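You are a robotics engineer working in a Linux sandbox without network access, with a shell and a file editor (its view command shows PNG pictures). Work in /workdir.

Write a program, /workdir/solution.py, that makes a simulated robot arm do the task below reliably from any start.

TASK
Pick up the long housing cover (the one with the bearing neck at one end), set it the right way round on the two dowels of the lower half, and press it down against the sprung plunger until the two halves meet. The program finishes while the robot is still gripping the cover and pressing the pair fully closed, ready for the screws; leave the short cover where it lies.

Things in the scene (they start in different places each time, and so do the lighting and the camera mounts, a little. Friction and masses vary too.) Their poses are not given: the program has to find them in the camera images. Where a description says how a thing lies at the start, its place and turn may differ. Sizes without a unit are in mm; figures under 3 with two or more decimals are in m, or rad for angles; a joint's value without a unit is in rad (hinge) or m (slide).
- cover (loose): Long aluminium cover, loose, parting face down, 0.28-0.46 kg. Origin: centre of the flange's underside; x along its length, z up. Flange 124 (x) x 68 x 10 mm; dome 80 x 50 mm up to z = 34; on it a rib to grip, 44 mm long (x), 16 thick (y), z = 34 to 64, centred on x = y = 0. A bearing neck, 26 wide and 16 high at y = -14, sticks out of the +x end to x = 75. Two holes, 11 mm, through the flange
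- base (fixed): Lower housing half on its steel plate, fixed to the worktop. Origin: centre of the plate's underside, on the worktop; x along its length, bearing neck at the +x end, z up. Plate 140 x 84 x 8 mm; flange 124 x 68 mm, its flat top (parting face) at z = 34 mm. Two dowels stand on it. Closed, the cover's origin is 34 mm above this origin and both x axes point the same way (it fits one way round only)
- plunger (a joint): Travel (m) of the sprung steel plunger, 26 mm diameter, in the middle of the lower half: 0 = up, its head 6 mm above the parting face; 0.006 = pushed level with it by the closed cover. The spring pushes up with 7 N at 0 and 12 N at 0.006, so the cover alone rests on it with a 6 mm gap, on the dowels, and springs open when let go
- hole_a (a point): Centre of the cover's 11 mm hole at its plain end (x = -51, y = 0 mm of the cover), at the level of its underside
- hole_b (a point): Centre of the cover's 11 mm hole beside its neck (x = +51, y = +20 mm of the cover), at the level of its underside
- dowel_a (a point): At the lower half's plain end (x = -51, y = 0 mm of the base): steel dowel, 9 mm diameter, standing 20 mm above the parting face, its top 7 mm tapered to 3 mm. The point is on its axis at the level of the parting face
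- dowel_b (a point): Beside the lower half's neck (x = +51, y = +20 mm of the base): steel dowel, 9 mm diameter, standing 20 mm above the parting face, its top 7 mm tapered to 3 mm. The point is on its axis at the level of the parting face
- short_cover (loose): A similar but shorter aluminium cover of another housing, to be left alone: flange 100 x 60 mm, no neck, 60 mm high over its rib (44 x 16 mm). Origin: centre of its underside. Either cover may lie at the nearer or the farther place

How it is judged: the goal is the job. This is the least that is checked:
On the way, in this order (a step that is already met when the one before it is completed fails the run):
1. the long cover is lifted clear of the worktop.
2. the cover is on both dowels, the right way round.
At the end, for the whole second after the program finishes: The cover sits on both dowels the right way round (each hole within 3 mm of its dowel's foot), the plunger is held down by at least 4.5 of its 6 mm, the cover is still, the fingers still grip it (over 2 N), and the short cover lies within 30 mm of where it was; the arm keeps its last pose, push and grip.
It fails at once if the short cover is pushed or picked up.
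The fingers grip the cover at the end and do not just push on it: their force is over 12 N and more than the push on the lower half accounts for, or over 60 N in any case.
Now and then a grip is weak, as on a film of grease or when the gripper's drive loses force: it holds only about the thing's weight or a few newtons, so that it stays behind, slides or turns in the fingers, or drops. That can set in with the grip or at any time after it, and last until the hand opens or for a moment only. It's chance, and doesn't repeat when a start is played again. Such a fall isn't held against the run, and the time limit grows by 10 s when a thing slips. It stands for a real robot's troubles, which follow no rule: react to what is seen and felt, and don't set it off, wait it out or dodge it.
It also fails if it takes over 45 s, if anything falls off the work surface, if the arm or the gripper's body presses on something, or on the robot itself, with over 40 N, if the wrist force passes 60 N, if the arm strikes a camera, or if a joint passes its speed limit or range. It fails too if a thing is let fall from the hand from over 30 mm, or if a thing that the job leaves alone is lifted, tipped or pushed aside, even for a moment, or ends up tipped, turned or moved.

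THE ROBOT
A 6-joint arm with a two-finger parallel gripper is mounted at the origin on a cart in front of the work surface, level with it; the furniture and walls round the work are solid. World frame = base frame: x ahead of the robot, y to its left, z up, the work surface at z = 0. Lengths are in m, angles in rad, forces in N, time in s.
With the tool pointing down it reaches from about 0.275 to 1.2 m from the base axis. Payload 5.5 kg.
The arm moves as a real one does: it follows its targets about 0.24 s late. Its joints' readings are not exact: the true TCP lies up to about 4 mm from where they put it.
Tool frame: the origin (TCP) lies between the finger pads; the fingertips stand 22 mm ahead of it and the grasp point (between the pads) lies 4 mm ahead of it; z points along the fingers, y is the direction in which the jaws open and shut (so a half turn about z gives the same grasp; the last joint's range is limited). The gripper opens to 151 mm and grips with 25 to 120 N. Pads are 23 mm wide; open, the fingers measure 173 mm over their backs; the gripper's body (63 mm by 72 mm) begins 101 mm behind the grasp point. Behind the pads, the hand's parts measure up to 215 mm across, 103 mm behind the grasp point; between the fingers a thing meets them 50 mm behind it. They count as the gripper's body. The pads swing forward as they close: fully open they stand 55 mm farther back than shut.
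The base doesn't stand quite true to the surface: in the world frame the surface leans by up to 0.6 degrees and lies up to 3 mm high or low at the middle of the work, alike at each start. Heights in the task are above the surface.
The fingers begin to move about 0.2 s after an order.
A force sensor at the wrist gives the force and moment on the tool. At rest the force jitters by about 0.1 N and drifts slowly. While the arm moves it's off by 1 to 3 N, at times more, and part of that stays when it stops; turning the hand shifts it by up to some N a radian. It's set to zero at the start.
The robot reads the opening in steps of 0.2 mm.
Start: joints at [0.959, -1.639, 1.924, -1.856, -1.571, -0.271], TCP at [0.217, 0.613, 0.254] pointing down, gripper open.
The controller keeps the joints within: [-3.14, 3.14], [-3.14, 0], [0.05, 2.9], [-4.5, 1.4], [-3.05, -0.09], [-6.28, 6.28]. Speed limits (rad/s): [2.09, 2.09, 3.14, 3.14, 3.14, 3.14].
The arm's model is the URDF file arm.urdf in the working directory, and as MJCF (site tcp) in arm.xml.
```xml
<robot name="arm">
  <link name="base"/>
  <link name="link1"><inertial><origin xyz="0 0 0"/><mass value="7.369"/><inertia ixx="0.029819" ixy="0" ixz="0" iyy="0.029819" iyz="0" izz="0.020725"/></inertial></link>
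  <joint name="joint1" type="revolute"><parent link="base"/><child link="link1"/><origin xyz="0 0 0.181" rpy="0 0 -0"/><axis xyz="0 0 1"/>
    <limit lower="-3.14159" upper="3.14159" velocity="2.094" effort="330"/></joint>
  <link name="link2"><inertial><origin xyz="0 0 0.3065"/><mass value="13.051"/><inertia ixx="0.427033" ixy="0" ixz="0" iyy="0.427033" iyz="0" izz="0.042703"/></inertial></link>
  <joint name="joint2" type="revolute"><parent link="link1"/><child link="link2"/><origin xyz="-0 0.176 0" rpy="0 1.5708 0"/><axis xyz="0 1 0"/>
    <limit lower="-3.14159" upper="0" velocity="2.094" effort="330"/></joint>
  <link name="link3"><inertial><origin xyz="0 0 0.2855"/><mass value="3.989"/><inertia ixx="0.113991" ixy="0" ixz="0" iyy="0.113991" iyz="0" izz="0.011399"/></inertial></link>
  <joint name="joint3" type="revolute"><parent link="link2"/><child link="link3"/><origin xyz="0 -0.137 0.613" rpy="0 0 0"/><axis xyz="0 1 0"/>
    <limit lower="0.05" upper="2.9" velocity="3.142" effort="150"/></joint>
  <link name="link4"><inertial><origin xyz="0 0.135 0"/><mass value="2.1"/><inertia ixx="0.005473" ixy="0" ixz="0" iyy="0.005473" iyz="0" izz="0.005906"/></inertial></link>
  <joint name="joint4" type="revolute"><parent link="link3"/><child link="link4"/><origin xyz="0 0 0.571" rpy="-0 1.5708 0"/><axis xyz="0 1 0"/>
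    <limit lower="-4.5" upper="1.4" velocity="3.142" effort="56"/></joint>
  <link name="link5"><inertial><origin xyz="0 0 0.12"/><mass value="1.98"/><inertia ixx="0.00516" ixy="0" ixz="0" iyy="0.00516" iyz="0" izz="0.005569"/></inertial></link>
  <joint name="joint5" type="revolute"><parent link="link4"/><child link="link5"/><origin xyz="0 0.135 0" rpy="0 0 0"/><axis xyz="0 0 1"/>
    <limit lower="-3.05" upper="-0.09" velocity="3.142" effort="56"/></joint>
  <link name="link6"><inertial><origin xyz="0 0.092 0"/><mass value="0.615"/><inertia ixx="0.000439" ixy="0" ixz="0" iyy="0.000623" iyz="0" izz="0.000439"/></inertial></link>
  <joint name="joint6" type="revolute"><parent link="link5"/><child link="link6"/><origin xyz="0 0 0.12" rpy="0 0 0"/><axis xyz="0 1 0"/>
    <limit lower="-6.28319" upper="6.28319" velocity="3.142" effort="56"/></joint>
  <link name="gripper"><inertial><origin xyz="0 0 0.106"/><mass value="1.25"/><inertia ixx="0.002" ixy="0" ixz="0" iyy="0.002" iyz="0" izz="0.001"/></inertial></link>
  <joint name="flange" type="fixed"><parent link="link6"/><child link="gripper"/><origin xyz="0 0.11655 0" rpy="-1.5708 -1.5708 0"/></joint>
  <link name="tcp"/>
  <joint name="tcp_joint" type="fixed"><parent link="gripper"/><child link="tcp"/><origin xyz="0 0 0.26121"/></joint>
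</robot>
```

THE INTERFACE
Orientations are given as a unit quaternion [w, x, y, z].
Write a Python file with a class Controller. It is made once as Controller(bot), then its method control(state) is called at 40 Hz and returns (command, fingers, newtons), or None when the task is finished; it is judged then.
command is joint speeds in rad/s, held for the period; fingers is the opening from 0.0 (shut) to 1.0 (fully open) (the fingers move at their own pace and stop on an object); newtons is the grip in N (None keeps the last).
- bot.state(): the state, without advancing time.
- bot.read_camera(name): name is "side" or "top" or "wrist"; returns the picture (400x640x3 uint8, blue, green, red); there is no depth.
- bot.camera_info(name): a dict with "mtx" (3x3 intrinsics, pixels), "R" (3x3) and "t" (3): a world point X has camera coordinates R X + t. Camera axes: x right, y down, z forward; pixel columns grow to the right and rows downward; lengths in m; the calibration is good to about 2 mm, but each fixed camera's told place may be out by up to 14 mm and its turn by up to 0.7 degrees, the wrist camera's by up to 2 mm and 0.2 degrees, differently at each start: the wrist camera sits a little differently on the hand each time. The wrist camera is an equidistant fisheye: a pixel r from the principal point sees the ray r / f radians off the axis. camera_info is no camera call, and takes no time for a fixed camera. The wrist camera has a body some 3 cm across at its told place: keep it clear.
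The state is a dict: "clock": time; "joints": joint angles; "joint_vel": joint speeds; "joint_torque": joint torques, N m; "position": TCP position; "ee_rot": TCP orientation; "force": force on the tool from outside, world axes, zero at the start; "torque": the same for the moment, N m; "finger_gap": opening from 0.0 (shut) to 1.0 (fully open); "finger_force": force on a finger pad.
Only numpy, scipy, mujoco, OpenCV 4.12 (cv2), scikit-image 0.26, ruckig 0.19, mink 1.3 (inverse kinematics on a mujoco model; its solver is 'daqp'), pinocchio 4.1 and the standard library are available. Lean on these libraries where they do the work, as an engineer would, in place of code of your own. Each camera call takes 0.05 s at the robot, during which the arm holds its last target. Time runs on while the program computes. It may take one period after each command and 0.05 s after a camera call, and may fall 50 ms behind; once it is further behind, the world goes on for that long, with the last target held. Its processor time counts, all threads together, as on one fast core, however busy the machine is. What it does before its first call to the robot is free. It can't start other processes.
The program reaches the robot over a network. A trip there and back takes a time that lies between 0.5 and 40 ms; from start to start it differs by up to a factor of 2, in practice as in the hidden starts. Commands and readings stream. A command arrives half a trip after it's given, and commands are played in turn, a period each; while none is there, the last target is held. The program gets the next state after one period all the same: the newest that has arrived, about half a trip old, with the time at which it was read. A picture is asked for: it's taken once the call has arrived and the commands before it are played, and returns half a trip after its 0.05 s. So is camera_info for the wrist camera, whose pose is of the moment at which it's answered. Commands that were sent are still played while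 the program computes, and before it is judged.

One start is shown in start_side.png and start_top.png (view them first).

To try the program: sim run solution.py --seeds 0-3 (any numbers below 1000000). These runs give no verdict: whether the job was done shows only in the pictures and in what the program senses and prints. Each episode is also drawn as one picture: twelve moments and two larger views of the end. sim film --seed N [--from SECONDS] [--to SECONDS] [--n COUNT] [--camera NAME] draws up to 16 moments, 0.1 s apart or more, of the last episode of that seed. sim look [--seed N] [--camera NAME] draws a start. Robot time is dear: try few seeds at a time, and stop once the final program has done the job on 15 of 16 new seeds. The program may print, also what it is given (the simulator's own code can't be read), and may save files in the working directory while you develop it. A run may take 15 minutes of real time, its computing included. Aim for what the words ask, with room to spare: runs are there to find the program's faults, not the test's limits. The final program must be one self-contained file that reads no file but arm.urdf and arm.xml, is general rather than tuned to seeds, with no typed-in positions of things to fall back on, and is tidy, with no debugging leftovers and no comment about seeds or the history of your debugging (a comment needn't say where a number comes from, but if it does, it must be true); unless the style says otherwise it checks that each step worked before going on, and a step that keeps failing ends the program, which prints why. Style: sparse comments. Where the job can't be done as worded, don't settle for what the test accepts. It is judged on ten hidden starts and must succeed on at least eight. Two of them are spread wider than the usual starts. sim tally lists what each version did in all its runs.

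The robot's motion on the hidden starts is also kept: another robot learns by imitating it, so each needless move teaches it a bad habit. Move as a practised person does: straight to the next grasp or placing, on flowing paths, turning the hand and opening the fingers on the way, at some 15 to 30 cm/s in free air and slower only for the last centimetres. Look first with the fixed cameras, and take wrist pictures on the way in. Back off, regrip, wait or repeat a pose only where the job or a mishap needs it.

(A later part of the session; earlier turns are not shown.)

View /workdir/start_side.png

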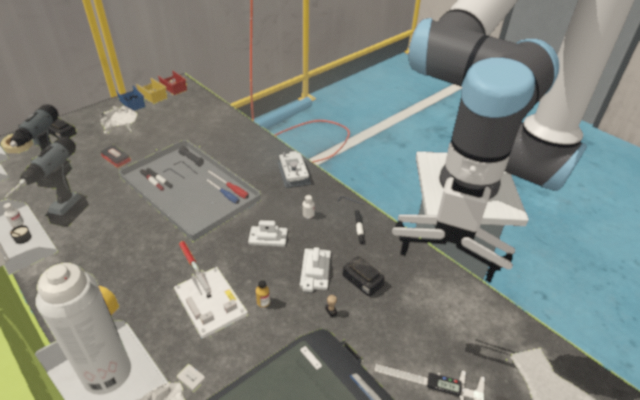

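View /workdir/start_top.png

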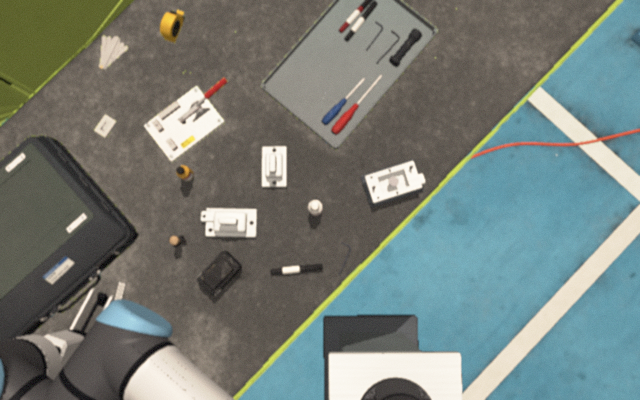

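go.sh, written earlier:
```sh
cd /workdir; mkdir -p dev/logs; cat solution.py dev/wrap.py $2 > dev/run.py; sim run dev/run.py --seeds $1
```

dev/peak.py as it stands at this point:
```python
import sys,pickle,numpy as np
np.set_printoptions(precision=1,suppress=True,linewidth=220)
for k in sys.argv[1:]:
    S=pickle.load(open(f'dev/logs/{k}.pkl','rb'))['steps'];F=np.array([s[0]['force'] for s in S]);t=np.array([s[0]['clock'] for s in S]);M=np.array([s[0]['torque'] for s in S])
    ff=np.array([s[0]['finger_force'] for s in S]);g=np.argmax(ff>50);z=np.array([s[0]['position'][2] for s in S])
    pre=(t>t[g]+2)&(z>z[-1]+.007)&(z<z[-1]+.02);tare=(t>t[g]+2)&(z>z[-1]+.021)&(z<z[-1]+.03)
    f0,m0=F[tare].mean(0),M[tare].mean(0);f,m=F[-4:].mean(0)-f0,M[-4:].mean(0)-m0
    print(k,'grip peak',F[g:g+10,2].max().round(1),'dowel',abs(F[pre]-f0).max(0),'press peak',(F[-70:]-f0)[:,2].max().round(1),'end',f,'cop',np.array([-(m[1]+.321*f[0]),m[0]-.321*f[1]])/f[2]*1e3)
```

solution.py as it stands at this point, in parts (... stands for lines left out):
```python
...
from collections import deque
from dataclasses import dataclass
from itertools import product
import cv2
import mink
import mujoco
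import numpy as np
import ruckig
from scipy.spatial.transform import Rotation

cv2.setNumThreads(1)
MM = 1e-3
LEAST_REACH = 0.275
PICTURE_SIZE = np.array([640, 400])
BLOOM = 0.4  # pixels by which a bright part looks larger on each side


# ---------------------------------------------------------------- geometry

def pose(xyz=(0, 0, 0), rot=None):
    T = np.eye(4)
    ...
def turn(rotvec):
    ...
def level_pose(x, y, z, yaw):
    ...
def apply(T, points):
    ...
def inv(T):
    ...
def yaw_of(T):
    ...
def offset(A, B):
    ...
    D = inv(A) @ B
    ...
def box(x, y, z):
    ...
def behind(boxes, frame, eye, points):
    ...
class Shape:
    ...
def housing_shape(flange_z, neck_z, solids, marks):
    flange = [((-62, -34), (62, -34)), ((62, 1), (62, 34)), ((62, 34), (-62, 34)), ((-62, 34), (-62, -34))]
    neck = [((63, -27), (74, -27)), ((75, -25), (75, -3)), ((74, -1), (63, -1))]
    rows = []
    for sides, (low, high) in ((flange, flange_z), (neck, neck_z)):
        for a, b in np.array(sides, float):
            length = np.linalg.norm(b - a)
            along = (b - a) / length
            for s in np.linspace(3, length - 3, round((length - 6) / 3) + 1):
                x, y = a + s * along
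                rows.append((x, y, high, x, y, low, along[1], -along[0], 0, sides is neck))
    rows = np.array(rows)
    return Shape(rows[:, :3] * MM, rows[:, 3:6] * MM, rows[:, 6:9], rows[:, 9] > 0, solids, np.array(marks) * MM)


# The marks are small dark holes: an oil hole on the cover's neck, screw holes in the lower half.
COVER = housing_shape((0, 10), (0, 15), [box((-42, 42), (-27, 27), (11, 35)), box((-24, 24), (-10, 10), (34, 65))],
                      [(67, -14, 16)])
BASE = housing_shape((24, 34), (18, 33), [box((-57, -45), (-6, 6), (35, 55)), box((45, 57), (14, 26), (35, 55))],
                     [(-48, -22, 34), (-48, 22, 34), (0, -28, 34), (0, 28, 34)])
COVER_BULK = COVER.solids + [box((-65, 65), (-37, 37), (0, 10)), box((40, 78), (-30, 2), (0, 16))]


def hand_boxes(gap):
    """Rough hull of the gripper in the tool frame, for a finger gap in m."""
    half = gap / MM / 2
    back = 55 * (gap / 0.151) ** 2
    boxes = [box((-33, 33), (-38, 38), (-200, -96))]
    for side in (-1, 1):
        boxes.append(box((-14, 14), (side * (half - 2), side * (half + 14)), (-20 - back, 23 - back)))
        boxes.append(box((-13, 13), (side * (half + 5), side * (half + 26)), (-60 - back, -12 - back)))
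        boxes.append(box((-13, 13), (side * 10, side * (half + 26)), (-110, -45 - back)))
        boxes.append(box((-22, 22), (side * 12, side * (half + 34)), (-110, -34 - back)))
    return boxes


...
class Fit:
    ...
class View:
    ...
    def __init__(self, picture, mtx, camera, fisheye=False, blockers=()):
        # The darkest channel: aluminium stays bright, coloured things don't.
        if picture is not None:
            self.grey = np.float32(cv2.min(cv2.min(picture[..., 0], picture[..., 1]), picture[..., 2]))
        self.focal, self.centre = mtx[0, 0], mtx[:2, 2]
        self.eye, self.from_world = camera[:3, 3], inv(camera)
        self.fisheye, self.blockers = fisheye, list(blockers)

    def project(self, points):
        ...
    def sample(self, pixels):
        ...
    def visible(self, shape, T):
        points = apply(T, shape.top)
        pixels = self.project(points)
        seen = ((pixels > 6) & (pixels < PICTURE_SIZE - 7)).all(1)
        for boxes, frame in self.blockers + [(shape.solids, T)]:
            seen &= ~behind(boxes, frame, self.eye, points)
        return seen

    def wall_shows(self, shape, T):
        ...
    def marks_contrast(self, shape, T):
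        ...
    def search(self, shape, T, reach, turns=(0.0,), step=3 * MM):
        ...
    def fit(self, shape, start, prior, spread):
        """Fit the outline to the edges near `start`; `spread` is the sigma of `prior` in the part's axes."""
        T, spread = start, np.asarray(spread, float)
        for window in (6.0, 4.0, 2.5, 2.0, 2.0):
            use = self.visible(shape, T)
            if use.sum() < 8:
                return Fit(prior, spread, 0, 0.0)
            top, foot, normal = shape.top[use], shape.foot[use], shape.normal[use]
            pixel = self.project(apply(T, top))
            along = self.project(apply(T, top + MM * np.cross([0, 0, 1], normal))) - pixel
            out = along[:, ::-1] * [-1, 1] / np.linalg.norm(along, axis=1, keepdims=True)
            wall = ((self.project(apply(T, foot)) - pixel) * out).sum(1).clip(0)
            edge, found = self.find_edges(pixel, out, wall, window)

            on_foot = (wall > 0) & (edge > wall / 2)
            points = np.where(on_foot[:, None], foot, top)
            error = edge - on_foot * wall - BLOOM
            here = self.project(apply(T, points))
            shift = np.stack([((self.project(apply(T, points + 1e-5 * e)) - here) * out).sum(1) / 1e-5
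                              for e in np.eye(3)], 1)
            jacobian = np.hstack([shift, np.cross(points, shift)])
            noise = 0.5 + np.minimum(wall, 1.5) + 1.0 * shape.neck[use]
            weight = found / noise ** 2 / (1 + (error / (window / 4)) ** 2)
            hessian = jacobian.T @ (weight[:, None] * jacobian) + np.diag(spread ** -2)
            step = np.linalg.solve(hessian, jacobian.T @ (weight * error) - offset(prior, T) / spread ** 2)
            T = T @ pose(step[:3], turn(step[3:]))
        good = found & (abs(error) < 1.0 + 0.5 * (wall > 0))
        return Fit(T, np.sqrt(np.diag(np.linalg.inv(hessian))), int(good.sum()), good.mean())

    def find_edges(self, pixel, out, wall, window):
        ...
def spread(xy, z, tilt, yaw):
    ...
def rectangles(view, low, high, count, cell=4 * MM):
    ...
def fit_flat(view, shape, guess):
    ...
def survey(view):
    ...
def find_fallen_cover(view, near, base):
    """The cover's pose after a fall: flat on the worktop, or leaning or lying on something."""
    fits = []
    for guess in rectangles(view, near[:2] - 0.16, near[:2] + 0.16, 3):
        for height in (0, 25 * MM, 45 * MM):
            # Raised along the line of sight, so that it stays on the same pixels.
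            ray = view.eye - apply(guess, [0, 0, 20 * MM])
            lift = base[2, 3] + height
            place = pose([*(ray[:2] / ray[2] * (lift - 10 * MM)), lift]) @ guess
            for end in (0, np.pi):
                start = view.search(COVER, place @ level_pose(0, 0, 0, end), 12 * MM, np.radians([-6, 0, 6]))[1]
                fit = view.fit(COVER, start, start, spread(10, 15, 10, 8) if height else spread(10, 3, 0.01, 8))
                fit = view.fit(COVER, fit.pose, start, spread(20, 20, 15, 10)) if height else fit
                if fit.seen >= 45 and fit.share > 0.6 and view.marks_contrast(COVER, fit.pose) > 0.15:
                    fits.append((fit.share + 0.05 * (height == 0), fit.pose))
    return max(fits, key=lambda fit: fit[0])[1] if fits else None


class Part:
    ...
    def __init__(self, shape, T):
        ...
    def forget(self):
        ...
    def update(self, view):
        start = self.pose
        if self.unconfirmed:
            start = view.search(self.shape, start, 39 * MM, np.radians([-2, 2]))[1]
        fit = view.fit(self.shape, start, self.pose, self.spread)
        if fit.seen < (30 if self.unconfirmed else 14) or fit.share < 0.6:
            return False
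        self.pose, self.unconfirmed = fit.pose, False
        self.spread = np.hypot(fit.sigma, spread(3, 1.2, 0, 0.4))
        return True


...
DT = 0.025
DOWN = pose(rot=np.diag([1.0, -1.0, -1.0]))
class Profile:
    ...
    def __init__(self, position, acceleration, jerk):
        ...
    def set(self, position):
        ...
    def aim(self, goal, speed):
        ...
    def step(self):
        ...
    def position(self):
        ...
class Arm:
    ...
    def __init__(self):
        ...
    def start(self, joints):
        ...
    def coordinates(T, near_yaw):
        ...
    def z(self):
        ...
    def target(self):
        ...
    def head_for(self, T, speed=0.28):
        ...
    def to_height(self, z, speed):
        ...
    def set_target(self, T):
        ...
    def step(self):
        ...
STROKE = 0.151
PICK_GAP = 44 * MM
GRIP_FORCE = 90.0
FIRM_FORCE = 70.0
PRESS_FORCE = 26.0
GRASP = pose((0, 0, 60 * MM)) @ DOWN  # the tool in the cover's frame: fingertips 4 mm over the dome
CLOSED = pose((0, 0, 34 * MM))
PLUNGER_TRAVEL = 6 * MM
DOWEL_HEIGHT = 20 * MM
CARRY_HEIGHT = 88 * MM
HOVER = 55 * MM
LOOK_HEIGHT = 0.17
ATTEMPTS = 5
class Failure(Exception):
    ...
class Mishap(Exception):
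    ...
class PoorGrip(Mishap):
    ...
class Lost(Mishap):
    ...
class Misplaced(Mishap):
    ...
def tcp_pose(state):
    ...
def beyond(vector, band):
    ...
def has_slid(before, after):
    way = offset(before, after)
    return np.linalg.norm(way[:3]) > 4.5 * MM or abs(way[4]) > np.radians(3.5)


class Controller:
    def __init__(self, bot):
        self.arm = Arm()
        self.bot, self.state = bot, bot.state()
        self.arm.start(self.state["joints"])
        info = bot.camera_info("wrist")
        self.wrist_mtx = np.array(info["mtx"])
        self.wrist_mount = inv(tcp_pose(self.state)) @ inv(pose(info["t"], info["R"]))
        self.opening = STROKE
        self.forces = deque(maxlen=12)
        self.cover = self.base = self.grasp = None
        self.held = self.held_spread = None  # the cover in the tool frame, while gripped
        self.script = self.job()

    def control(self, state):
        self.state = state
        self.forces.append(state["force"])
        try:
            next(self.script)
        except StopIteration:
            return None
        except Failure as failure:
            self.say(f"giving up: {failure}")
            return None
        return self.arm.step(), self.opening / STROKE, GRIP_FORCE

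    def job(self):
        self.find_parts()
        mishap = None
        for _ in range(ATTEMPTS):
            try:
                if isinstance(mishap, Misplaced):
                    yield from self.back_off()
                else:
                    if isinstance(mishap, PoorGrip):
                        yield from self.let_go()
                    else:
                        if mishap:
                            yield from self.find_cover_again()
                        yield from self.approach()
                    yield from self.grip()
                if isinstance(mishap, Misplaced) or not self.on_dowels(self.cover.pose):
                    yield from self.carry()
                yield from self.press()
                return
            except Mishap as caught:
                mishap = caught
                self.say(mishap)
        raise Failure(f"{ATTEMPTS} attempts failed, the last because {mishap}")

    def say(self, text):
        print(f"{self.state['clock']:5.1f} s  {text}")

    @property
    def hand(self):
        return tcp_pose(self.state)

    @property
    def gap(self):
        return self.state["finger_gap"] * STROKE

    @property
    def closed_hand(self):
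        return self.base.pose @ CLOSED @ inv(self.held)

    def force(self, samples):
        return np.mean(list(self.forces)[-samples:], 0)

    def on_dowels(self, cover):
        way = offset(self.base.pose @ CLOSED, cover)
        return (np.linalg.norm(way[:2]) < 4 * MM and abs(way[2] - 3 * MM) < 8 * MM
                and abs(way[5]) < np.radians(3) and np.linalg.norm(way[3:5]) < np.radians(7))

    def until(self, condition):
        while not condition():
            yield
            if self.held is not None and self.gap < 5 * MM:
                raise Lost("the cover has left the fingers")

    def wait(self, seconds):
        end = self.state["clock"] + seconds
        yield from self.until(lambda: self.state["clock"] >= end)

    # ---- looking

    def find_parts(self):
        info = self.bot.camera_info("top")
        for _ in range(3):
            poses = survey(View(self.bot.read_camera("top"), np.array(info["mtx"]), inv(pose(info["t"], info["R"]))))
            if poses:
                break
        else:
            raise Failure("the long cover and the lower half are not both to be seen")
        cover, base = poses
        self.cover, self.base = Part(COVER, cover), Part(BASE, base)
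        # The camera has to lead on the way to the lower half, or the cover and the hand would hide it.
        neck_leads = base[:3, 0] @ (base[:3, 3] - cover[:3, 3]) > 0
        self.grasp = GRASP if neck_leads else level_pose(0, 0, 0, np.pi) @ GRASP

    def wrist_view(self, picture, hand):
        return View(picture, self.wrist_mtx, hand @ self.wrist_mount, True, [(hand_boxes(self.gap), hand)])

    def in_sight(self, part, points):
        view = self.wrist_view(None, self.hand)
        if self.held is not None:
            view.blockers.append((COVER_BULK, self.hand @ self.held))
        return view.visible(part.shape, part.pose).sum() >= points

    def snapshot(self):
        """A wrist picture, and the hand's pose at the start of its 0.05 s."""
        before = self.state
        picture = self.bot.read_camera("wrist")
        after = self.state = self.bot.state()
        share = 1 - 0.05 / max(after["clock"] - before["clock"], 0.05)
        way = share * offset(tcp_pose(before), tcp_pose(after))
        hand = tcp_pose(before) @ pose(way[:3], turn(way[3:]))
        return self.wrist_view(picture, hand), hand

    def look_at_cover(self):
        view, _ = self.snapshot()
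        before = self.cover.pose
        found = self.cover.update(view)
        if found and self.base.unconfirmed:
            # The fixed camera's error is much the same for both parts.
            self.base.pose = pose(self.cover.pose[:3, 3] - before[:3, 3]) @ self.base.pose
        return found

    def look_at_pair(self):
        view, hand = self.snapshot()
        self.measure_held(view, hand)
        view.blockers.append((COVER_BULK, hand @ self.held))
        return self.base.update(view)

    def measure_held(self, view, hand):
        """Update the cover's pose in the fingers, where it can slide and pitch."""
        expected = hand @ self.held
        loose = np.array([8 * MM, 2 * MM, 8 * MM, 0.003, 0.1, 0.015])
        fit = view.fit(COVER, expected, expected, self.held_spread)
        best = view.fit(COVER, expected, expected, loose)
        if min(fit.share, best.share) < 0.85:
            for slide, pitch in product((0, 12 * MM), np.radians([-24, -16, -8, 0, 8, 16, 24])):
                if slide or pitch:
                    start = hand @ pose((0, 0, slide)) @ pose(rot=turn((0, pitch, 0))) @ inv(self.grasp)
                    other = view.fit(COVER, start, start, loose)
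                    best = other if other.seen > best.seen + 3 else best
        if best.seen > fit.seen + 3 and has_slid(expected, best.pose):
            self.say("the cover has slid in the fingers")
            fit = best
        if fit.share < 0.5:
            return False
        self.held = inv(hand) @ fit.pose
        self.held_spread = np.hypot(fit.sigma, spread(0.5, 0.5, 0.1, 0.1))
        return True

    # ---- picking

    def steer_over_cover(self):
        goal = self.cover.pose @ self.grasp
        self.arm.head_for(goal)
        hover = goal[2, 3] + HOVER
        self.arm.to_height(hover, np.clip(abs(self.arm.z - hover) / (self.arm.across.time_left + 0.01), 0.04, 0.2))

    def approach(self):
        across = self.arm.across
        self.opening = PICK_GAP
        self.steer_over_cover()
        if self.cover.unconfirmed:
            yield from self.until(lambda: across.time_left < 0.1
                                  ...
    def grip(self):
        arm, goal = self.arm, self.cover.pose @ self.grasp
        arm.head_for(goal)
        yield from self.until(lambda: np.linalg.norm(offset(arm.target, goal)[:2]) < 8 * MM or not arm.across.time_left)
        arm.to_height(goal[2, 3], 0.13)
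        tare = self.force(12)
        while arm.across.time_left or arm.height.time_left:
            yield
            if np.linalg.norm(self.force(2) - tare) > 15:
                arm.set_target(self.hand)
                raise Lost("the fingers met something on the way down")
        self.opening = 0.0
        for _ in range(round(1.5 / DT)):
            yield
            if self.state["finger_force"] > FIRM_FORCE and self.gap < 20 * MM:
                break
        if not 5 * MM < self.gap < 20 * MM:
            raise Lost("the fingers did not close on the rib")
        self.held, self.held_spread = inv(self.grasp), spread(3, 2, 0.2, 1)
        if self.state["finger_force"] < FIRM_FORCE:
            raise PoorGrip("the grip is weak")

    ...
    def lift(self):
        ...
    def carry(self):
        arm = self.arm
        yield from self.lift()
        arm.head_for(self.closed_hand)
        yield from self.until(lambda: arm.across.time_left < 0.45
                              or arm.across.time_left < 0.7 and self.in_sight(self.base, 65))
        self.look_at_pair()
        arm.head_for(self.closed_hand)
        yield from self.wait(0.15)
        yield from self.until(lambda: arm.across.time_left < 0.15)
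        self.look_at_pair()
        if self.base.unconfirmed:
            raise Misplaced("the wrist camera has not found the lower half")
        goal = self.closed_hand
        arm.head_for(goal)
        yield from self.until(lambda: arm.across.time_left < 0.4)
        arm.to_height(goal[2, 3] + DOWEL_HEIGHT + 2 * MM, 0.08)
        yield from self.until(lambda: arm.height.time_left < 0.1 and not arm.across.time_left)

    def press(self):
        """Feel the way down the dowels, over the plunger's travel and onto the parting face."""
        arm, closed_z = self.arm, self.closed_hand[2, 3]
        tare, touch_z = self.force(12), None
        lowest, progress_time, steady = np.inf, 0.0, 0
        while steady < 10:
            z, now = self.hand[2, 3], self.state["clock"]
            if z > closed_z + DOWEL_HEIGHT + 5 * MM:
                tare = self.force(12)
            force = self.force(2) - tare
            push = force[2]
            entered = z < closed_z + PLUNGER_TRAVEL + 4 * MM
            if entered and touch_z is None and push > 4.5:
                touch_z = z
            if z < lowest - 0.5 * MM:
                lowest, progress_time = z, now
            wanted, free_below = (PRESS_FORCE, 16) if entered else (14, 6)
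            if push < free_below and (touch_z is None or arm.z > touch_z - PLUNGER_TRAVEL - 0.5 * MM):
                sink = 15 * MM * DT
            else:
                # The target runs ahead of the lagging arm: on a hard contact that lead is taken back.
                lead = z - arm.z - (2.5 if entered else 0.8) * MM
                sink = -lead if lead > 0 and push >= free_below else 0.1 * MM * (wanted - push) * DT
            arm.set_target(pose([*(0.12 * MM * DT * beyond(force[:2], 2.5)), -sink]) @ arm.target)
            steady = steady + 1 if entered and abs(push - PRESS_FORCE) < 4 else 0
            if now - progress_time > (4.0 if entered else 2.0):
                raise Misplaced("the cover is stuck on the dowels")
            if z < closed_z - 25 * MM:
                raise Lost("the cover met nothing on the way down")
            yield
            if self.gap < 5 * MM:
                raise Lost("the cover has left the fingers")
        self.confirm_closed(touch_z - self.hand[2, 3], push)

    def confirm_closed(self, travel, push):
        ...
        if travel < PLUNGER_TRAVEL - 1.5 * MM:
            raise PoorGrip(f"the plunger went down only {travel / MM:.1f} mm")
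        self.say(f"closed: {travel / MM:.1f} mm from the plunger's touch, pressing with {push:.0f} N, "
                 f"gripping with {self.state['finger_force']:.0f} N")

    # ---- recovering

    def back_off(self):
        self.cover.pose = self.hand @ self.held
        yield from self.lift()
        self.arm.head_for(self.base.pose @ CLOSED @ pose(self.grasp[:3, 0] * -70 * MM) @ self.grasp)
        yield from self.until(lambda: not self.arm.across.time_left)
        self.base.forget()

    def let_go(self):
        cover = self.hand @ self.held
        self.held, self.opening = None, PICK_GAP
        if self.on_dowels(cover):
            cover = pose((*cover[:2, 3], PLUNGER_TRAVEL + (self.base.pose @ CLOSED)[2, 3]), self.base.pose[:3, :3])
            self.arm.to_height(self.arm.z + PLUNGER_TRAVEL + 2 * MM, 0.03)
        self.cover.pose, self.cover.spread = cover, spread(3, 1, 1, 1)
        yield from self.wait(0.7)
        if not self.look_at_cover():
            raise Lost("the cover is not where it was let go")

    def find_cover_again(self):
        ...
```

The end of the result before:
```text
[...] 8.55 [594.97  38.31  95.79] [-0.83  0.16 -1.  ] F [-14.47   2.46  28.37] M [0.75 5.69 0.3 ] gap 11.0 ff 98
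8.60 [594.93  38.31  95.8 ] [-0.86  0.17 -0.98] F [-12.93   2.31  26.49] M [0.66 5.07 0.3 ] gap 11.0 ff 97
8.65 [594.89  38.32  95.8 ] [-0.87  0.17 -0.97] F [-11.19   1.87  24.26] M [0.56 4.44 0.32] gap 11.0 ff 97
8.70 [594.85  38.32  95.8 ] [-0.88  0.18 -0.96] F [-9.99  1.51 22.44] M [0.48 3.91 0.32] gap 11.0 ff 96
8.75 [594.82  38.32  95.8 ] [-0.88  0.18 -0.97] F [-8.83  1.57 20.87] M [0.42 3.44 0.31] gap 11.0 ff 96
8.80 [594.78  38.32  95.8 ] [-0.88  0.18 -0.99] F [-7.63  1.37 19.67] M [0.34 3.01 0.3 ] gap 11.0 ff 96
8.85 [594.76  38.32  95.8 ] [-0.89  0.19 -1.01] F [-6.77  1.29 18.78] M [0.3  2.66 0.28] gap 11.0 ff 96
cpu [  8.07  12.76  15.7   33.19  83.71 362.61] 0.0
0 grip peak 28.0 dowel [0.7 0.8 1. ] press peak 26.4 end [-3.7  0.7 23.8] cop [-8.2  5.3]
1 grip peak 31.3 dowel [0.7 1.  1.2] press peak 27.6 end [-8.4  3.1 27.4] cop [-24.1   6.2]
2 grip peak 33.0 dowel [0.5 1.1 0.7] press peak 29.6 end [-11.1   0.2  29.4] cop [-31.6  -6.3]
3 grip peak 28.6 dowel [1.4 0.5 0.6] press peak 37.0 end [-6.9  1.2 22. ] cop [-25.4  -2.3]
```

```bash
cd /workdir; python - <<'E'
s=open('solution.py').read()
def rep(a,b):
    global s
    assert s.count(a)==1,(a,s.count(a));s=s.replace(a,b)
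rep("(-200, -96))]","(-200, -125))]")
rep('''COVER_BULK = COVER.solids + [box((-65, 65), (-37, 37), (0, 10)), box((40, 78), (-30, 2), (0, 16))]
''','''COVER_BULK = COVER.solids + [box((-64, 64), (-36, 36), (0, 10)), box((40, 77), (-29, 1), (0, 16))]
BASE_BULK = [box((-65, 65), (-37, 37), (24, 34)), box((40, 78), (-30, 2), (18, 34))]
''')
rep("self.fisheye, self.blockers = fisheye, list(blockers)","self.fisheye, self.blockers = fisheye, list(blockers)\n        self.backdrops = []  # bright things, against which an outline can't be trusted")
rep('''            seen &= ~behind(boxes, frame, self.eye, points)
''','''            seen &= ~behind(boxes, frame, self.eye, points)
        for boxes, frame in self.backdrops:
            seen &= ~behind(boxes, frame, self.eye, self.eye + 3 * (points - self.eye))
''')
rep("(30 if self.unconfirmed else 14)","(30 if self.unconfirmed else 12)")
a=s.index("    def look_at_pair");b=s.index("    # ---- picking")
s=s[:a]+'''    def look_at_pair(self):
        """Update the lower half and the held cover; False if the cover can't be made out in the fingers."""
        view, hand = self.snapshot()
        view.blockers.append((COVER_BULK, hand @ self.held))
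        self.base.update(view)
        view.blockers.pop()
        view.backdrops.append((BASE_BULK, self.base.pose))
        return self.measure_held(view, hand)

    def measure_held(self, view, hand):
        def marks_agree(T):
            return not self.neck_leads or view.marks_contrast(COVER, T) > 0.2

        def clear(fit):
            return fit.seen >= 35 and fit.share > 0.7 and marks_agree(fit.pose)

        expected = hand @ self.held
        fit = view.fit(COVER, expected, expected, self.held_spread)
        if not clear(fit):
            if marks_agree(expected) and (self.neck_leads or view.visible(COVER, expected).sum() < 50):
                return True
            # Between the pads the cover can slide and pitch, nothing else.
            starts = (hand @ pose((0, 0, slide)) @ pose(rot=turn((0, pitch, 0))) @ inv(self.grasp)
                      for slide, pitch in product((0, 12 * MM), np.radians(np.arange(-28, 29, 7))))
            loose = [10 * MM, MM, 10 * MM, 0.003, 0.15, 0.01]
            fits = [fit for fit in (view.fit(COVER, T, T, loose) for T in starts) if clear(fit)]
            if not fits:
                return False
            fit = max(fits, key=lambda fit: fit.seen * fit.share)
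        if has_slid(expected, fit.pose):
            self.say("the cover has slid in the fingers")
        self.held = inv(hand) @ fit.pose
        self.held_spread = np.hypot(fit.sigma, spread(1, 2, 0.1, 0.1))
        return True

'''+s[b:]
rep("        neck_leads = base","        self.neck_leads = base")
rep("GRASP if neck_leads","GRASP if self.neck_leads")
rep("self.cover = self.base = self.grasp = None","self.cover = self.base = self.grasp = self.neck_leads = None")
rep("inv(self.grasp), spread(3, 2, 0.2, 1)","inv(self.grasp), spread(3, 3, 0.2, 1)")
a=s.index("        yield from self.until(lambda: arm.across.time_left < 0.45");b=s.index("        goal = self.closed_hand\n")
s=s[:a]+'''        yield from self.until(lambda: arm.across.time_left < 0.6
                              or arm.across.time_left < 1.0 and self.in_sight(self.base, 75))
        self.look_at_pair()
        arm.head_for(self.closed_hand)
        yield from self.wait(0.15)
        yield from self.until(lambda: arm.across.time_left < 0.2)
        if not self.look_at_pair():
            raise Misplaced("the cover has moved in the fingers")
        if self.base.unconfirmed:
            raise Misplaced("the wrist camera has not found the lower half")
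'''+s[b:]
rep("touch_z - PLUNGER_TRAVEL - 0.5 * MM","touch_z - PLUNGER_TRAVEL")
rep("else 0.1 * MM * (wanted","else 0.08 * MM * (wanted")
a=s.index("    def back_off");b=s.index("    def let_go")
s=s[:a]+'''    def back_off(self):
        """Retreat the way the cover came, until it and the lower half are seen apart."""
        self.cover.pose = self.hand @ self.held
        yield from self.lift()
        self.arm.head_for(pose(self.retreat) @ self.base.pose @ CLOSED @ self.grasp)
        yield from self.until(lambda: not self.arm.across.time_left)
        self.base.forget()

'''+s[b:]
rep("        self.grasp = GRASP if self","""        way = (cover - base)[:3, 3]
        self.retreat = 0.14 * way / np.linalg.norm(way)
        self.grasp = GRASP if self""")
rep("self.neck_leads = base[:3, 0] @ (base[:3, 3] - cover[:3, 3]) > 0\n        way = (cover - base)[:3, 3]\n        self.retreat = 0.14 * way / np.linalg.norm(way)\n","self.neck_leads = base[:3, 0] @ way < 0\n")
rep("        # The camera has to lead","        way = (cover - base)[:3, 3]\n        self.retreat = 0.14 * way / np.linalg.norm(way)\n        # The camera has to lead")
rep("self.grasp = self.neck_leads = None","self.grasp = self.neck_leads = self.retreat = None")
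open('solution.py','w').write(s)
E
cat > dev/t_held.py <<'E'
import sys,pickle;sys.path.insert(0,'.')
from solution import *
np.set_printoptions(precision=2,suppress=True,linewidth=220)
for k in range(5):
  L=pickle.load(open(f'dev/logs/{k}.pkl','rb'))
  B={i:T for i,kk,T,*_ in L['fits'] if kk=='b'}
  for i,p in enumerate(L['pics'][:7]):
    if p['held'] is None:continue
    for err in (0,10):
      c=Controller.__new__(Controller);c.neck_leads=True;c.grasp=GRASP;c.held=pose(rot=turn((0,np.radians(err),0)))@inv(GRASP);c.held_spread=spread(3,3,.2,1);c.state={'clock':0};c.say=lambda t:None
      v=View(p['im'],p['mtx'],p['hand']@p['mount'],True,[(hand_boxes(p['gap']),p['hand'])])
      if i in B:v.backdrops=[(BASE_BULK,B[i])]
      T=p['hand']@c.held;f=v.fit(COVER,T,T,c.held_spread);m=v.marks_contrast(COVER,T)
      ok=c.measure_held(v,p['hand']);o=offset(inv(GRASP),c.held)
      print(k,i,err,ok,f.seen,'%.2f m %.2f %.2f'%(f.share,m,v.marks_contrast(COVER,f.pose)),o[:3]*1e3,np.degrees(o[3:]))
E
python dev/t_held.py
```

```text
0 2 0 True 78 0.96 m 1.57 1.46 [ 0.28 -0.04 -4.58] [ 0.01 -0.03  0.12]
0 2 10 True 43 0.58 m -0.37 0.09 [ 0.09 -0.06 -4.74] [ 0.01 -0.37  0.15]
0 3 0 True 46 0.98 m 1.49 1.54 [ 0.45 -0.13 -4.56] [0.   0.01 0.5 ]
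0 3 10 True 35 0.76 m 0.03 0.01 [ 2.37 -0.1  -4.44] [-0.    4.56 -0.1 ]
0 4 0 True 77 0.96 m 1.49 1.56 [ 0.47 -0.07 -3.51] [0.   0.07 0.2 ]
0 4 10 True 41 0.53 m -0.52 -0.13 [ 0.69 -0.1  -3.67] [0.01 0.9  0.24]
1 2 0 True 76 0.96 m 1.31 1.33 [-0.14  0.15 -2.11] [-0.01 -0.02  0.02]
1 2 10 True 44 0.59 m -0.08 0.09 [-0.7   0.16 -2.45] [-0.01 -0.8   0.03]
1 3 0 True 34 0.87 m 1.26 1.23 [0. 0. 0.] [0. 0. 0.]
1 3 10 True 25 0.81 m 0.25 0.17 [10.42  0.    0.91] [  0. -10.   0.]
1 4 0 True 61 0.76 m 1.09 0.77 [2.3  0.16 1.28] [-0.01 -0.04 -0.02]
1 4 10 True 49 0.66 m -0.21 -0.27 [0.73 0.13 0.31] [-0.   -2.17  0.05]
2 2 0 True 73 0.90 m 1.12 1.20 [ 0.74  0.27 -1.49] [-0.    0.02  0.12]
2 2 10 True 60 0.82 m -0.38 1.26 [ 5.84  0.09 -3.98] [-0.09 -9.92  1.03]
2 3 0 True 39 0.93 m 1.08 1.18 [ 0.88  0.36 -1.45] [-0.01 -0.    0.04]
2 3 10 True 27 0.79 m -0.35 -0.27 [ 0.81  0.15 -2.58] [-0.01  1.22 -0.13]
2 4 0 True 76 0.94 m 1.07 1.25 [ 1.53  0.28 -0.42] [-0.    0.06  0.04]
2 4 10 True 61 0.82 m -0.01 1.21 [ 6.34  0.34 -3.59] [ 0.03 -9.9  -0.28]
3 2 0 True 75 0.93 m 1.49 1.62 [ 0.86  0.17 -0.79] [-0.01 -0.02  0.19]
3 2 10 True 41 0.54 m -0.23 -0.09 [ 0.96  0.17 -0.66] [-0.02 -0.01  0.18]
3 3 0 True 42 0.98 m 1.34 1.43 [ 0.38  0.06 -1.62] [-0.02 -0.    0.38]
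3 3 10 True 27 0.77 m -0.52 -0.32 [ 0.07 -0.16 -2.99] [-0.02  1.08  0.2 ]
3 4 0 True 76 0.96 m 1.36 1.44 [ 0.52 -0.07 -1.26] [-0.01 -0.03  0.56]
3 4 10 True 42 0.55 m -0.48 -0.07 [ 0.22 -0.04 -1.5 ] [-0.01 -0.44  0.49]
4 2 0 True 55 1.00 m 1.54 1.46 [-1.33 -0.   -2.78] [0.01 0.01 0.04]
4 2 10 True 35 0.67 m 0.15 0.18 [-1.31 -0.   -2.97] [0.   0.3  0.08]
4 3 0 True 44 1.00 m 1.59 1.60 [ 0.01  0.13 -0.39] [ 0.01 -0.01 -0.25]
4 3 10 True 34 0.83 m 0.13 0.15 [-0.98 -0.02 -1.28] [ 0.01 -1.   -0.07]
4 4 0 True 58 0.97 m 1.42 1.42 [-0.32  0.01 -0.93] [-0.01 -0.   -0.03]
4 4 10 True 44 0.76 m 0.11 0.18 [-0.56 -0.   -1.11] [-0.01 -0.29 -0.01]
4 5 0 True 58 1.00 m 1.42 1.42 [-0.38  0.   -0.93] [-0.01 -0.02 -0.07]
4 5 10 True 45 0.78 m 0.15 0.15 [-0.92 -0.01 -1.25] [-0.01 -0.75 -0.04]
4 6 0 True 58 0.97 m 1.42 1.43 [-0.34 -0.   -0.95] [-0.   -0.   -0.02]
4 6 10 True 44 0.76 m 0.11 0.16 [-0.48 -0.01 -1.06] [-0.   -0.2  -0.02]
```

```bash
cd /workdir; cat > dev/z.py <<'E'
import sys,pickle;sys.path.insert(0,'.')
from solution import *
o=[]
for k,i in ((1,4),(2,4),(3,4)):
    p=pickle.load(open(f'dev/logs/{k}.pkl','rb'))['pics'][i]
    v=View(p['im'],p['mtx'],p['hand']@p['mount'],True,[(hand_boxes(p['gap']),p['hand'])]);T=p['hand']@inv(GRASP)
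    f=v.fit(COVER,T,T,spread(3,3,.2,1));im=cv2.resize(p['im'][90:290,260:400],None,fx=4,fy=4,interpolation=cv2.INTER_CUBIC)
    for q in v.project(apply(f.pose,COVER.top[v.visible(COVER,f.pose)])):cv2.circle(im,(int((q[0]-260)*4+2),int((q[1]-90)*4+2)),2,(0,200,0),-1)
    o.append(im)
cv2.imwrite('/tmp/a.png',np.hstack(o))
E
python dev/z.py
```

View /tmp/a.png

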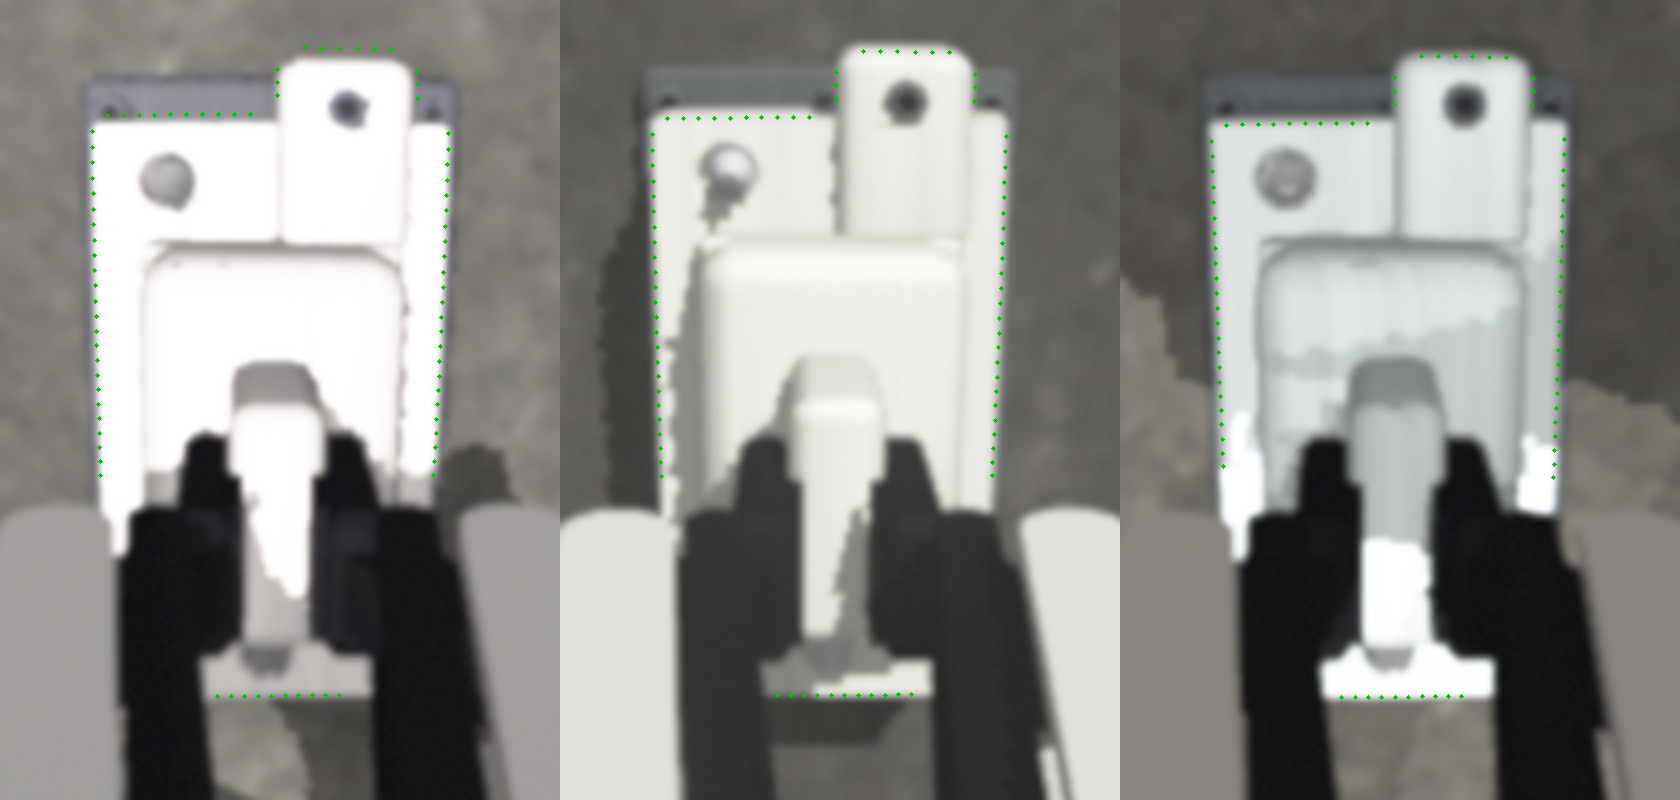

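```bash
cd /workdir; python - <<'E'
s=open('solution.py').read()
def rep(a,b):
    global s
    assert s.count(a)==1,(a,s.count(a));s=s.replace(a,b)
rep("BLOOM = 0.4  # pixels by which a bright part looks larger on each side","BLOOM, BLOOM_SPREAD = 0.4, 0.06  # pixels by which a bright part looks larger on each side")
rep("        T, spread = start, np.asarray(spread, float)\n","        T, bloom = start, BLOOM\n        stiffness = np.r_[spread, BLOOM_SPREAD] ** -2\n")
rep("return Fit(prior, spread, 0, 0.0)","return Fit(prior, np.array(spread), 0, 0.0)")
rep('''            on_foot = (wall > 0) & (edge > wall / 2)
            points = np.where(on_foot[:, None], foot, top)
            error = edge - on_foot * wall - BLOOM
''','''            # Where the side wall shows, the step is at its top or its foot; a thin wall blurs into one step.
            down = np.where(wall > 2, edge > wall / 2, 0.5 * (wall > 0))
            points = top + down[:, None] * (foot - top)
            error = edge - down * wall - bloom
''')
rep("np.hstack([shift, np.cross(points, shift)])","np.c_[shift, np.cross(points, shift), np.ones(len(points))]")
rep("0.5 + np.minimum(wall, 1.5) + 1.0 * shape.neck[use]","0.5 + 0.3 * np.minimum(wall, 4) + 0.7 * shape.neck[use]")
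rep("np.diag(spread ** -2)","np.diag(stiffness)")
rep('''            step = np.linalg.solve(hessian, jacobian.T @ (weight * error) - offset(prior, T) / spread ** 2)
            T = T @ pose(step[:3], turn(step[3:]))
''','''            pull = stiffness * np.r_[offset(prior, T), bloom - BLOOM]
            step = np.linalg.solve(hessian, jacobian.T @ (weight * error) - pull)
            T, bloom = T @ pose(step[:3], turn(step[3:6])), bloom + step[6]
''')
rep("np.sqrt(np.diag(np.linalg.inv(hessian)))","np.sqrt(np.diag(inv(hessian))[:6])")
rep("view.marks_contrast(COVER, T) > 0.2","view.marks_contrast(COVER, T) > 0.55")
rep("view.marks_contrast(COVER, fit.pose) > 0.15","view.marks_contrast(COVER, fit.pose) > 0.35")
rep("        if not clear(fit):\n            if marks_agree(expected) and (self.neck_leads or view.visible(COVER, expected).sum() < 50):\n                return True\n",
"        if not clear(fit) and marks_agree(expected) and view.visible(COVER, expected).sum() < 55:\n            return True\n        if not clear(fit) or has_slid(expected, fit.pose):\n")
rep("            if not fits:\n                return False\n","            if not fits:\n                return self.neck_leads and marks_agree(expected)\n")
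open('solution.py','w').write(s)
E
cat > dev/t_b2.py <<'E'
import sys,pickle;sys.path.insert(0,'.')
import solution
from solution import *
np.set_printoptions(precision=1,suppress=True,linewidth=250)
for bs in (.01,.06,.15,.3):
 solution.BLOOM_SPREAD=bs;print(bs)
 for k in range(5):
  L=pickle.load(open(f'dev/logs/{k}.pkl','rb'));o=[]
  B={i:T for i,kk,T,*_ in L['fits'] if kk=='b'};C={i:T for i,kk,T,*_ in L['fits'] if kk=='c'}
  for i,p in enumerate(L['pics'][:5]):
      v=View(p['im'],p['mtx'],p['hand']@p['mount'],True,[(hand_boxes(p['gap']),p['hand'])])
      if i==1:o.append(v.fit(COVER,C[1],C[1],spread(3,3,.01,1)).pose[2,3]*1e3-(p['hand'][2,3]*0));z0=o[0];continue
      if i<2:continue
      T=p['hand']@inv(GRASP)
      if i in B:
          v.blockers.append((COVER_BULK,T));f=v.fit(BASE,B[i],B[i],spread(3,3,.01,1));o.append(f.pose[:3,3]*1e3);v.blockers.pop();v.backdrops=[(BASE_BULK,B[i])]
      f=v.fit(COVER,T,T,spread(3,3,.2,1));o.append(offset(T,f.pose)[[0,2]]*1e3)
      if i not in B:o.append(f.pose[:3,3]*1e3-[0,0,34])
  print(k,'%.1f'%z0,*o[1:])
E
python dev/t_b2.py
```

```text
0.01
0 1.8 [524.7  57.6   1.4] [ 0.5 -4.4] [523.3  57.6   0.9] [ 0.4 -4.6] [ 0.8 -3.1] [523.   56.3   3.9]
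1 1.9 [650.3   0.1   2.4] [-0.4 -2.4] [650.5  -1.    2.3] [ 0.8 -0.8] [2.1 1. ] [650.5  -4.1   5.1]
2 0.5 [580.9 137.1   1.1] [ 1.1 -1.1] [581.1 135.6   0.5] [ 1.1 -1. ] [2. 0.] [581.7 134.4   2.1]
3 -1.3 [599.3  37.7  -2.5] [ 0.7 -0.9] [595.1  38.4  -0.2] [ 0.4 -1.6] [ 0.5 -1.3] [594.8  37.7   0.5]
4 1.8 [615.1 -13.6   2.1] [-1.  -2.3] [617.  -12.9   4.1] [-0.1 -0.5] [617.9 -12.5   4.6] [-0.3 -0.9]
0.06
0 1.8 [524.7  57.6   1.4] [ 0.5 -4.3] [523.4  57.6   0.9] [ 0.4 -4.6] [ 0.9 -3. ] [523.   56.3   4. ]
1 1.8 [650.3   0.1   2.4] [-0.4 -2.4] [650.5  -1.    1.9] [ 0.8 -0.8] [2. 1.] [650.5  -4.1   5.1]
2 0.6 [580.9 137.1   1.1] [ 1.1 -1. ] [581.1 135.6   0.5] [ 1.1 -1. ] [2.  0.2] [581.7 134.4   2.3]
3 -1.3 [599.3  37.7  -2.6] [ 0.7 -1. ] [595.1  38.4  -0.2] [ 0.4 -1.6] [ 0.5 -1.2] [594.8  37.7   0.6]
4 1.8 [615.1 -13.6   2.1] [-0.9 -2.2] [617.  -12.9   4.1] [-0.1 -0.5] [617.9 -12.5   4.6] [-0.3 -1. ]
0.15
0 1.5 [524.7  57.7   1.7] [ 0.6 -4. ] [523.4  57.6   0.9] [ 0.6 -4.2] [ 1.  -2.6] [523.   56.2   4.4]
1 1.5 [650.3   0.1   2.3] [-0.5 -2.6] [650.5  -1.    1.9] [ 0.8 -0.8] [1.7 0.3] [650.6  -3.7   4.4]
2 0.9 [580.9 137.1   1.1] [ 1.2 -0.6] [581.1 135.6   0.5] [ 1.1 -1. ] [2.2 0.7] [581.8 134.2   2.8]
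3 -1.4 [599.4  37.8  -2.5] [ 0.6 -1.2] [595.1  38.4  -0.3] [ 0.4 -1.5] [ 0.5 -1.3] [594.8  37.7   0.5]
4 1.7 [615.1 -13.6   2.1] [-0.8 -1.9] [617.  -12.8   3.7] [-0.1 -0.6] [617.9 -12.4   4.6] [-0.3 -0.9]
0.3
0 1.1 [524.6  57.7   2. ] [ 0.8 -3.1] [523.4  57.6   0.9] [ 0.9 -3.3] [ 1.2 -2.1] [522.9  56.    4.9]
1 0.9 [650.3   0.1   2.2] [-0.4 -2.6] [650.5  -1.    2. ] [ 0.8 -0.8] [ 0.8 -1.8] [650.8  -2.8   2.3]
2 1.2 [580.9 137.1   1. ] [1.5 0.1] [581.1 135.6   0.6] [ 1.2 -0.9] [2.6 1.8] [581.8 133.8   3.9]
3 -1.6 [599.3  38.1  -1.7] [ 0.5 -1.6] [595.1  38.4  -0.4] [ 0.4 -1.5] [ 0.5 -1.3] [594.8  37.7   0.5]
4 1.6 [615.  -13.7   1.8] [-0.7 -1.5] [617.  -12.7   2.8] [-0.1 -0.6] [617.9 -12.5   4.5] [-0.2 -0.7]
```

```bash
cd /workdir; python - <<'E'
s=open('solution.py').read()
def rep(a,b):
    global s
    assert s.count(a)==1,(a,s.count(a));s=s.replace(a,b)
rep("BLOOM, BLOOM_SPREAD = 0.4, 0.06","BLOOM = 0.4")
rep("        T, bloom = start, BLOOM\n        stiffness = np.r_[spread, BLOOM_SPREAD] ** -2\n","        T, stiffness = start, np.array(spread) ** -2\n")
rep("down * wall - bloom","down * wall - BLOOM")
rep(", np.ones(len(points))]","]")
rep('''            pull = stiffness * np.r_[offset(prior, T), bloom - BLOOM]
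            step = np.linalg.solve(hessian, jacobian.T @ (weight * error) - pull)
            T, bloom = T @ pose(step[:3], turn(step[3:6])), bloom + step[6]
''','''            step = np.linalg.solve(hessian, jacobian.T @ (weight * error) - stiffness * offset(prior, T))
            T = T @ pose(step[:3], turn(step[3:]))
''')
rep("np.diag(inv(hessian))[:6]","np.diag(inv(hessian))")
rep('''        fit = view.fit(COVER, expected, expected, self.held_spread)
''','''        # The far end is seen so obliquely that any error in height would be taken for a shift.
        view.blockers.append(([box((-90, -25), (-40, 40), (25, 26))], hand))
        fit = view.fit(COVER, expected, expected, self.held_spread)
        few_in_sight = view.visible(COVER, expected).sum() < 50
        view.blockers.pop()
''')
rep("marks_agree(expected) and view.visible(COVER, expected).sum() < 55","few_in_sight and marks_agree(expected)")
rep("fit.seen >= 35 and","fit.seen >= 30 and")
open('solution.py','w').write(s)
E
python dev/t_held.py; bash dev/go.sh 23-28
```

```text
0 2 0 True 78 0.96 m 1.57 1.43 [ 0.52 -0.03 -4.44] [-0.    0.01  0.12]
0 2 10 True 43 0.58 m -0.37 0.09 [ 0.5  -0.03 -4.48] [0.01 0.18 0.11]
0 3 0 True 46 0.98 m 1.49 1.54 [-0.22 -0.1  -4.35] [-0.    0.01  0.48]
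0 3 10 True 35 0.76 m 0.03 0.01 [ 2.43 -0.1  -4.41] [-0.    4.74 -0.11]
0 4 0 True 77 0.96 m 1.49 1.53 [ 1.03 -0.11 -3.76] [-0.    0.05  0.27]
0 4 10 True 57 0.79 m -0.52 1.48 [ 0.89 -0.09 -3.52] [-0.    1.16  0.24]
1 2 0 True 76 0.96 m 1.31 1.31 [-0.64  0.17 -1.99] [-0.    0.    0.01]
1 2 10 True 45 0.61 m -0.08 -0.07 [-0.47  0.15 -2.31] [-0.01 -0.51  0.03]
1 3 0 True 35 0.90 m 1.26 1.23 [0. 0. 0.] [0. 0. 0.]
1 3 10 True 25 0.81 m 0.25 0.17 [-0.96 -0.21 -4.23] [-0.02  0.4  -0.09]
1 4 0 True 60 0.75 m 1.09 0.85 [0.19 0.18 1.34] [-0.   -0.02 -0.05]
1 4 10 True 48 0.65 m -0.21 -0.27 [0.64 0.13 0.25] [-0.01 -2.28  0.04]
2 2 0 True 74 0.91 m 1.12 1.25 [ 1.3   0.28 -1.55] [-0.   -0.    0.14]
2 2 10 True 58 0.81 m -0.38 1.25 [ 1.18  0.31 -1.23] [-0.    0.7   0.08]
2 3 0 True 39 0.93 m 1.08 1.19 [0.92 0.57 0.03] [-0.    0.    0.11]
2 3 10 True 27 0.79 m -0.35 -0.27 [ 0.84  0.18 -2.45] [-0.01  1.13 -0.11]
2 4 0 True 75 0.93 m 1.07 1.24 [ 2.57  0.28 -0.62] [-0.    0.03  0.04]
2 4 10 True 61 0.82 m -0.01 1.22 [ 2.27  0.31 -0.06] [-0.    1.4  -0.03]
3 2 0 True 74 0.93 m 1.49 1.60 [ 0.52  0.16 -0.65] [0.   0.01 0.22]
3 2 10 True 44 0.58 m -0.23 -0.18 [ 0.61  0.17 -0.93] [-0.01 -0.38  0.22]
3 3 0 True 42 0.98 m 1.34 1.43 [0.23 0.3  0.08] [-0.    0.    0.44]
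3 3 10 True 27 0.77 m -0.52 -0.32 [-0.04 -0.29 -3.69] [-0.01  1.76  0.11]
3 4 0 True 76 0.96 m 1.36 1.44 [ 0.53 -0.06 -1.12] [-0.    0.02  0.53]
3 4 10 True 42 0.55 m -0.48 -0.07 [ 0.51 -0.04 -1.23] [-0.01 -0.12  0.5 ]
4 2 0 True 55 1.00 m 1.54 1.47 [-0.83  0.   -2.79] [0.   0.   0.03]
4 2 10 True 35 0.67 m 0.15 0.18 [-0.97  0.   -2.78] [0.  0.8 0.1]
4 3 0 True 44 1.00 m 1.59 1.61 [-0.61  0.13 -0.38] [ 0.    0.   -0.25]
4 3 10 True 34 0.83 m 0.13 0.15 [-0.57  0.03 -0.94] [ 0.01 -0.57 -0.12]
4 4 0 True 58 0.97 m 1.42 1.42 [-0.   -0.02 -0.99] [-0.    0.    0.02]
4 4 10 True 45 0.78 m 0.11 0.18 [-0.37 -0.   -0.99] [-0.01 -0.12 -0.01]
4 5 0 True 58 1.00 m 1.42 1.42 [-0.54 -0.   -0.89] [ 0.   -0.02 -0.06]
4 5 10 True 45 0.78 m 0.15 0.15 [-0.69  0.   -1.11] [-0.01 -0.45 -0.07]
4 6 0 True 58 0.97 m 1.42 1.43 [-0.   -0.01 -1.02] [-0.   -0.   -0.02]
4 6 10 True 45 0.78 m 0.11 0.16 [-0.4  -0.   -1.01] [-0.01 -0.08 -0.02]
seed 23: ran (11.25 s, 0.27 s of it while the program computed)
  peaks (forces smoothed over 0.04 s; joint_speed as a share of its limit): {'wrist_N': 20.35, 'joint_speed': 0.44}
  printed:
      9.9 s  closed: 6.0 mm from the plunger's touch, pressing with 23 N, gripping with 97 N
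    log 6
seed 24: ran (15.99 s, 0.31 s of it while the program computed)
  peaks (forces smoothed over 0.04 s; joint_speed as a share of its limit): {'wrist_N': 46.84, 'joint_speed': 0.66}
  printed:
      9.0 s  the cover is stuck on the dowels
     14.6 s  closed: 5.8 mm from the plunger's touch, pressing with 25 N, gripping with 96 N
    log 7
seed 25: ran (10.25 s, 0.34 s of it while the program computed)
  peaks (forces smoothed over 0.04 s; joint_speed as a share of its limit): {'wrist_N': 30.66, 'joint_speed': 0.63}
  printed:
      8.9 s  closed: 5.7 mm from the plunger's touch, pressing with 30 N, gripping with 97 N
    log 5
seed 26: stopped at 17.93 s: the force at the wrist passed 60 N (17.93 s, 0.16 s of it while the program computed)
  peaks (forces smoothed over 0.04 s; joint_speed as a share of its limit): {'wrist_N': 60.96, 'joint_speed': 0.64}
  printed:
     15.7 s  the fingers have slid on the rib
seed 27: ran (9.77 s, 0.22 s of it while the program computed)
  peaks (forces smoothed over 0.04 s; joint_speed as a share of its limit): {'wrist_N': 21.58, 'joint_speed': 0.29}
  printed:
      8.5 s  closed: 5.8 mm from the plunger's touch, pressing with 25 N, gripping with 96 N
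    log 8
seed 28: ran (10.52 s, 0.24 s of it while the program computed)
  peaks (forces smoothed over 0.04 s; joint_speed as a share of its limit): {'wrist_N': 20.83, 'joint_speed': 0.53}
  printed:
      9.2 s  closed: 5.8 mm from the plunger's touch, pressing with 23 N, gripping with 96 N
    log 9
seed 23 drawn, picture: /workdir/pics/film_13_23.png
seed 24 drawn, picture: /workdir/pics/film_13_24.png
seed 25 drawn, picture: /workdir/pics/film_13_25.png
seed 26 drawn, picture: /workdir/pics/film_13_26.png
seed 27 drawn, picture: /workdir/pics/film_13_27.png
seed 28 drawn, picture: /workdir/pics/film_13_28.png
6 run
```

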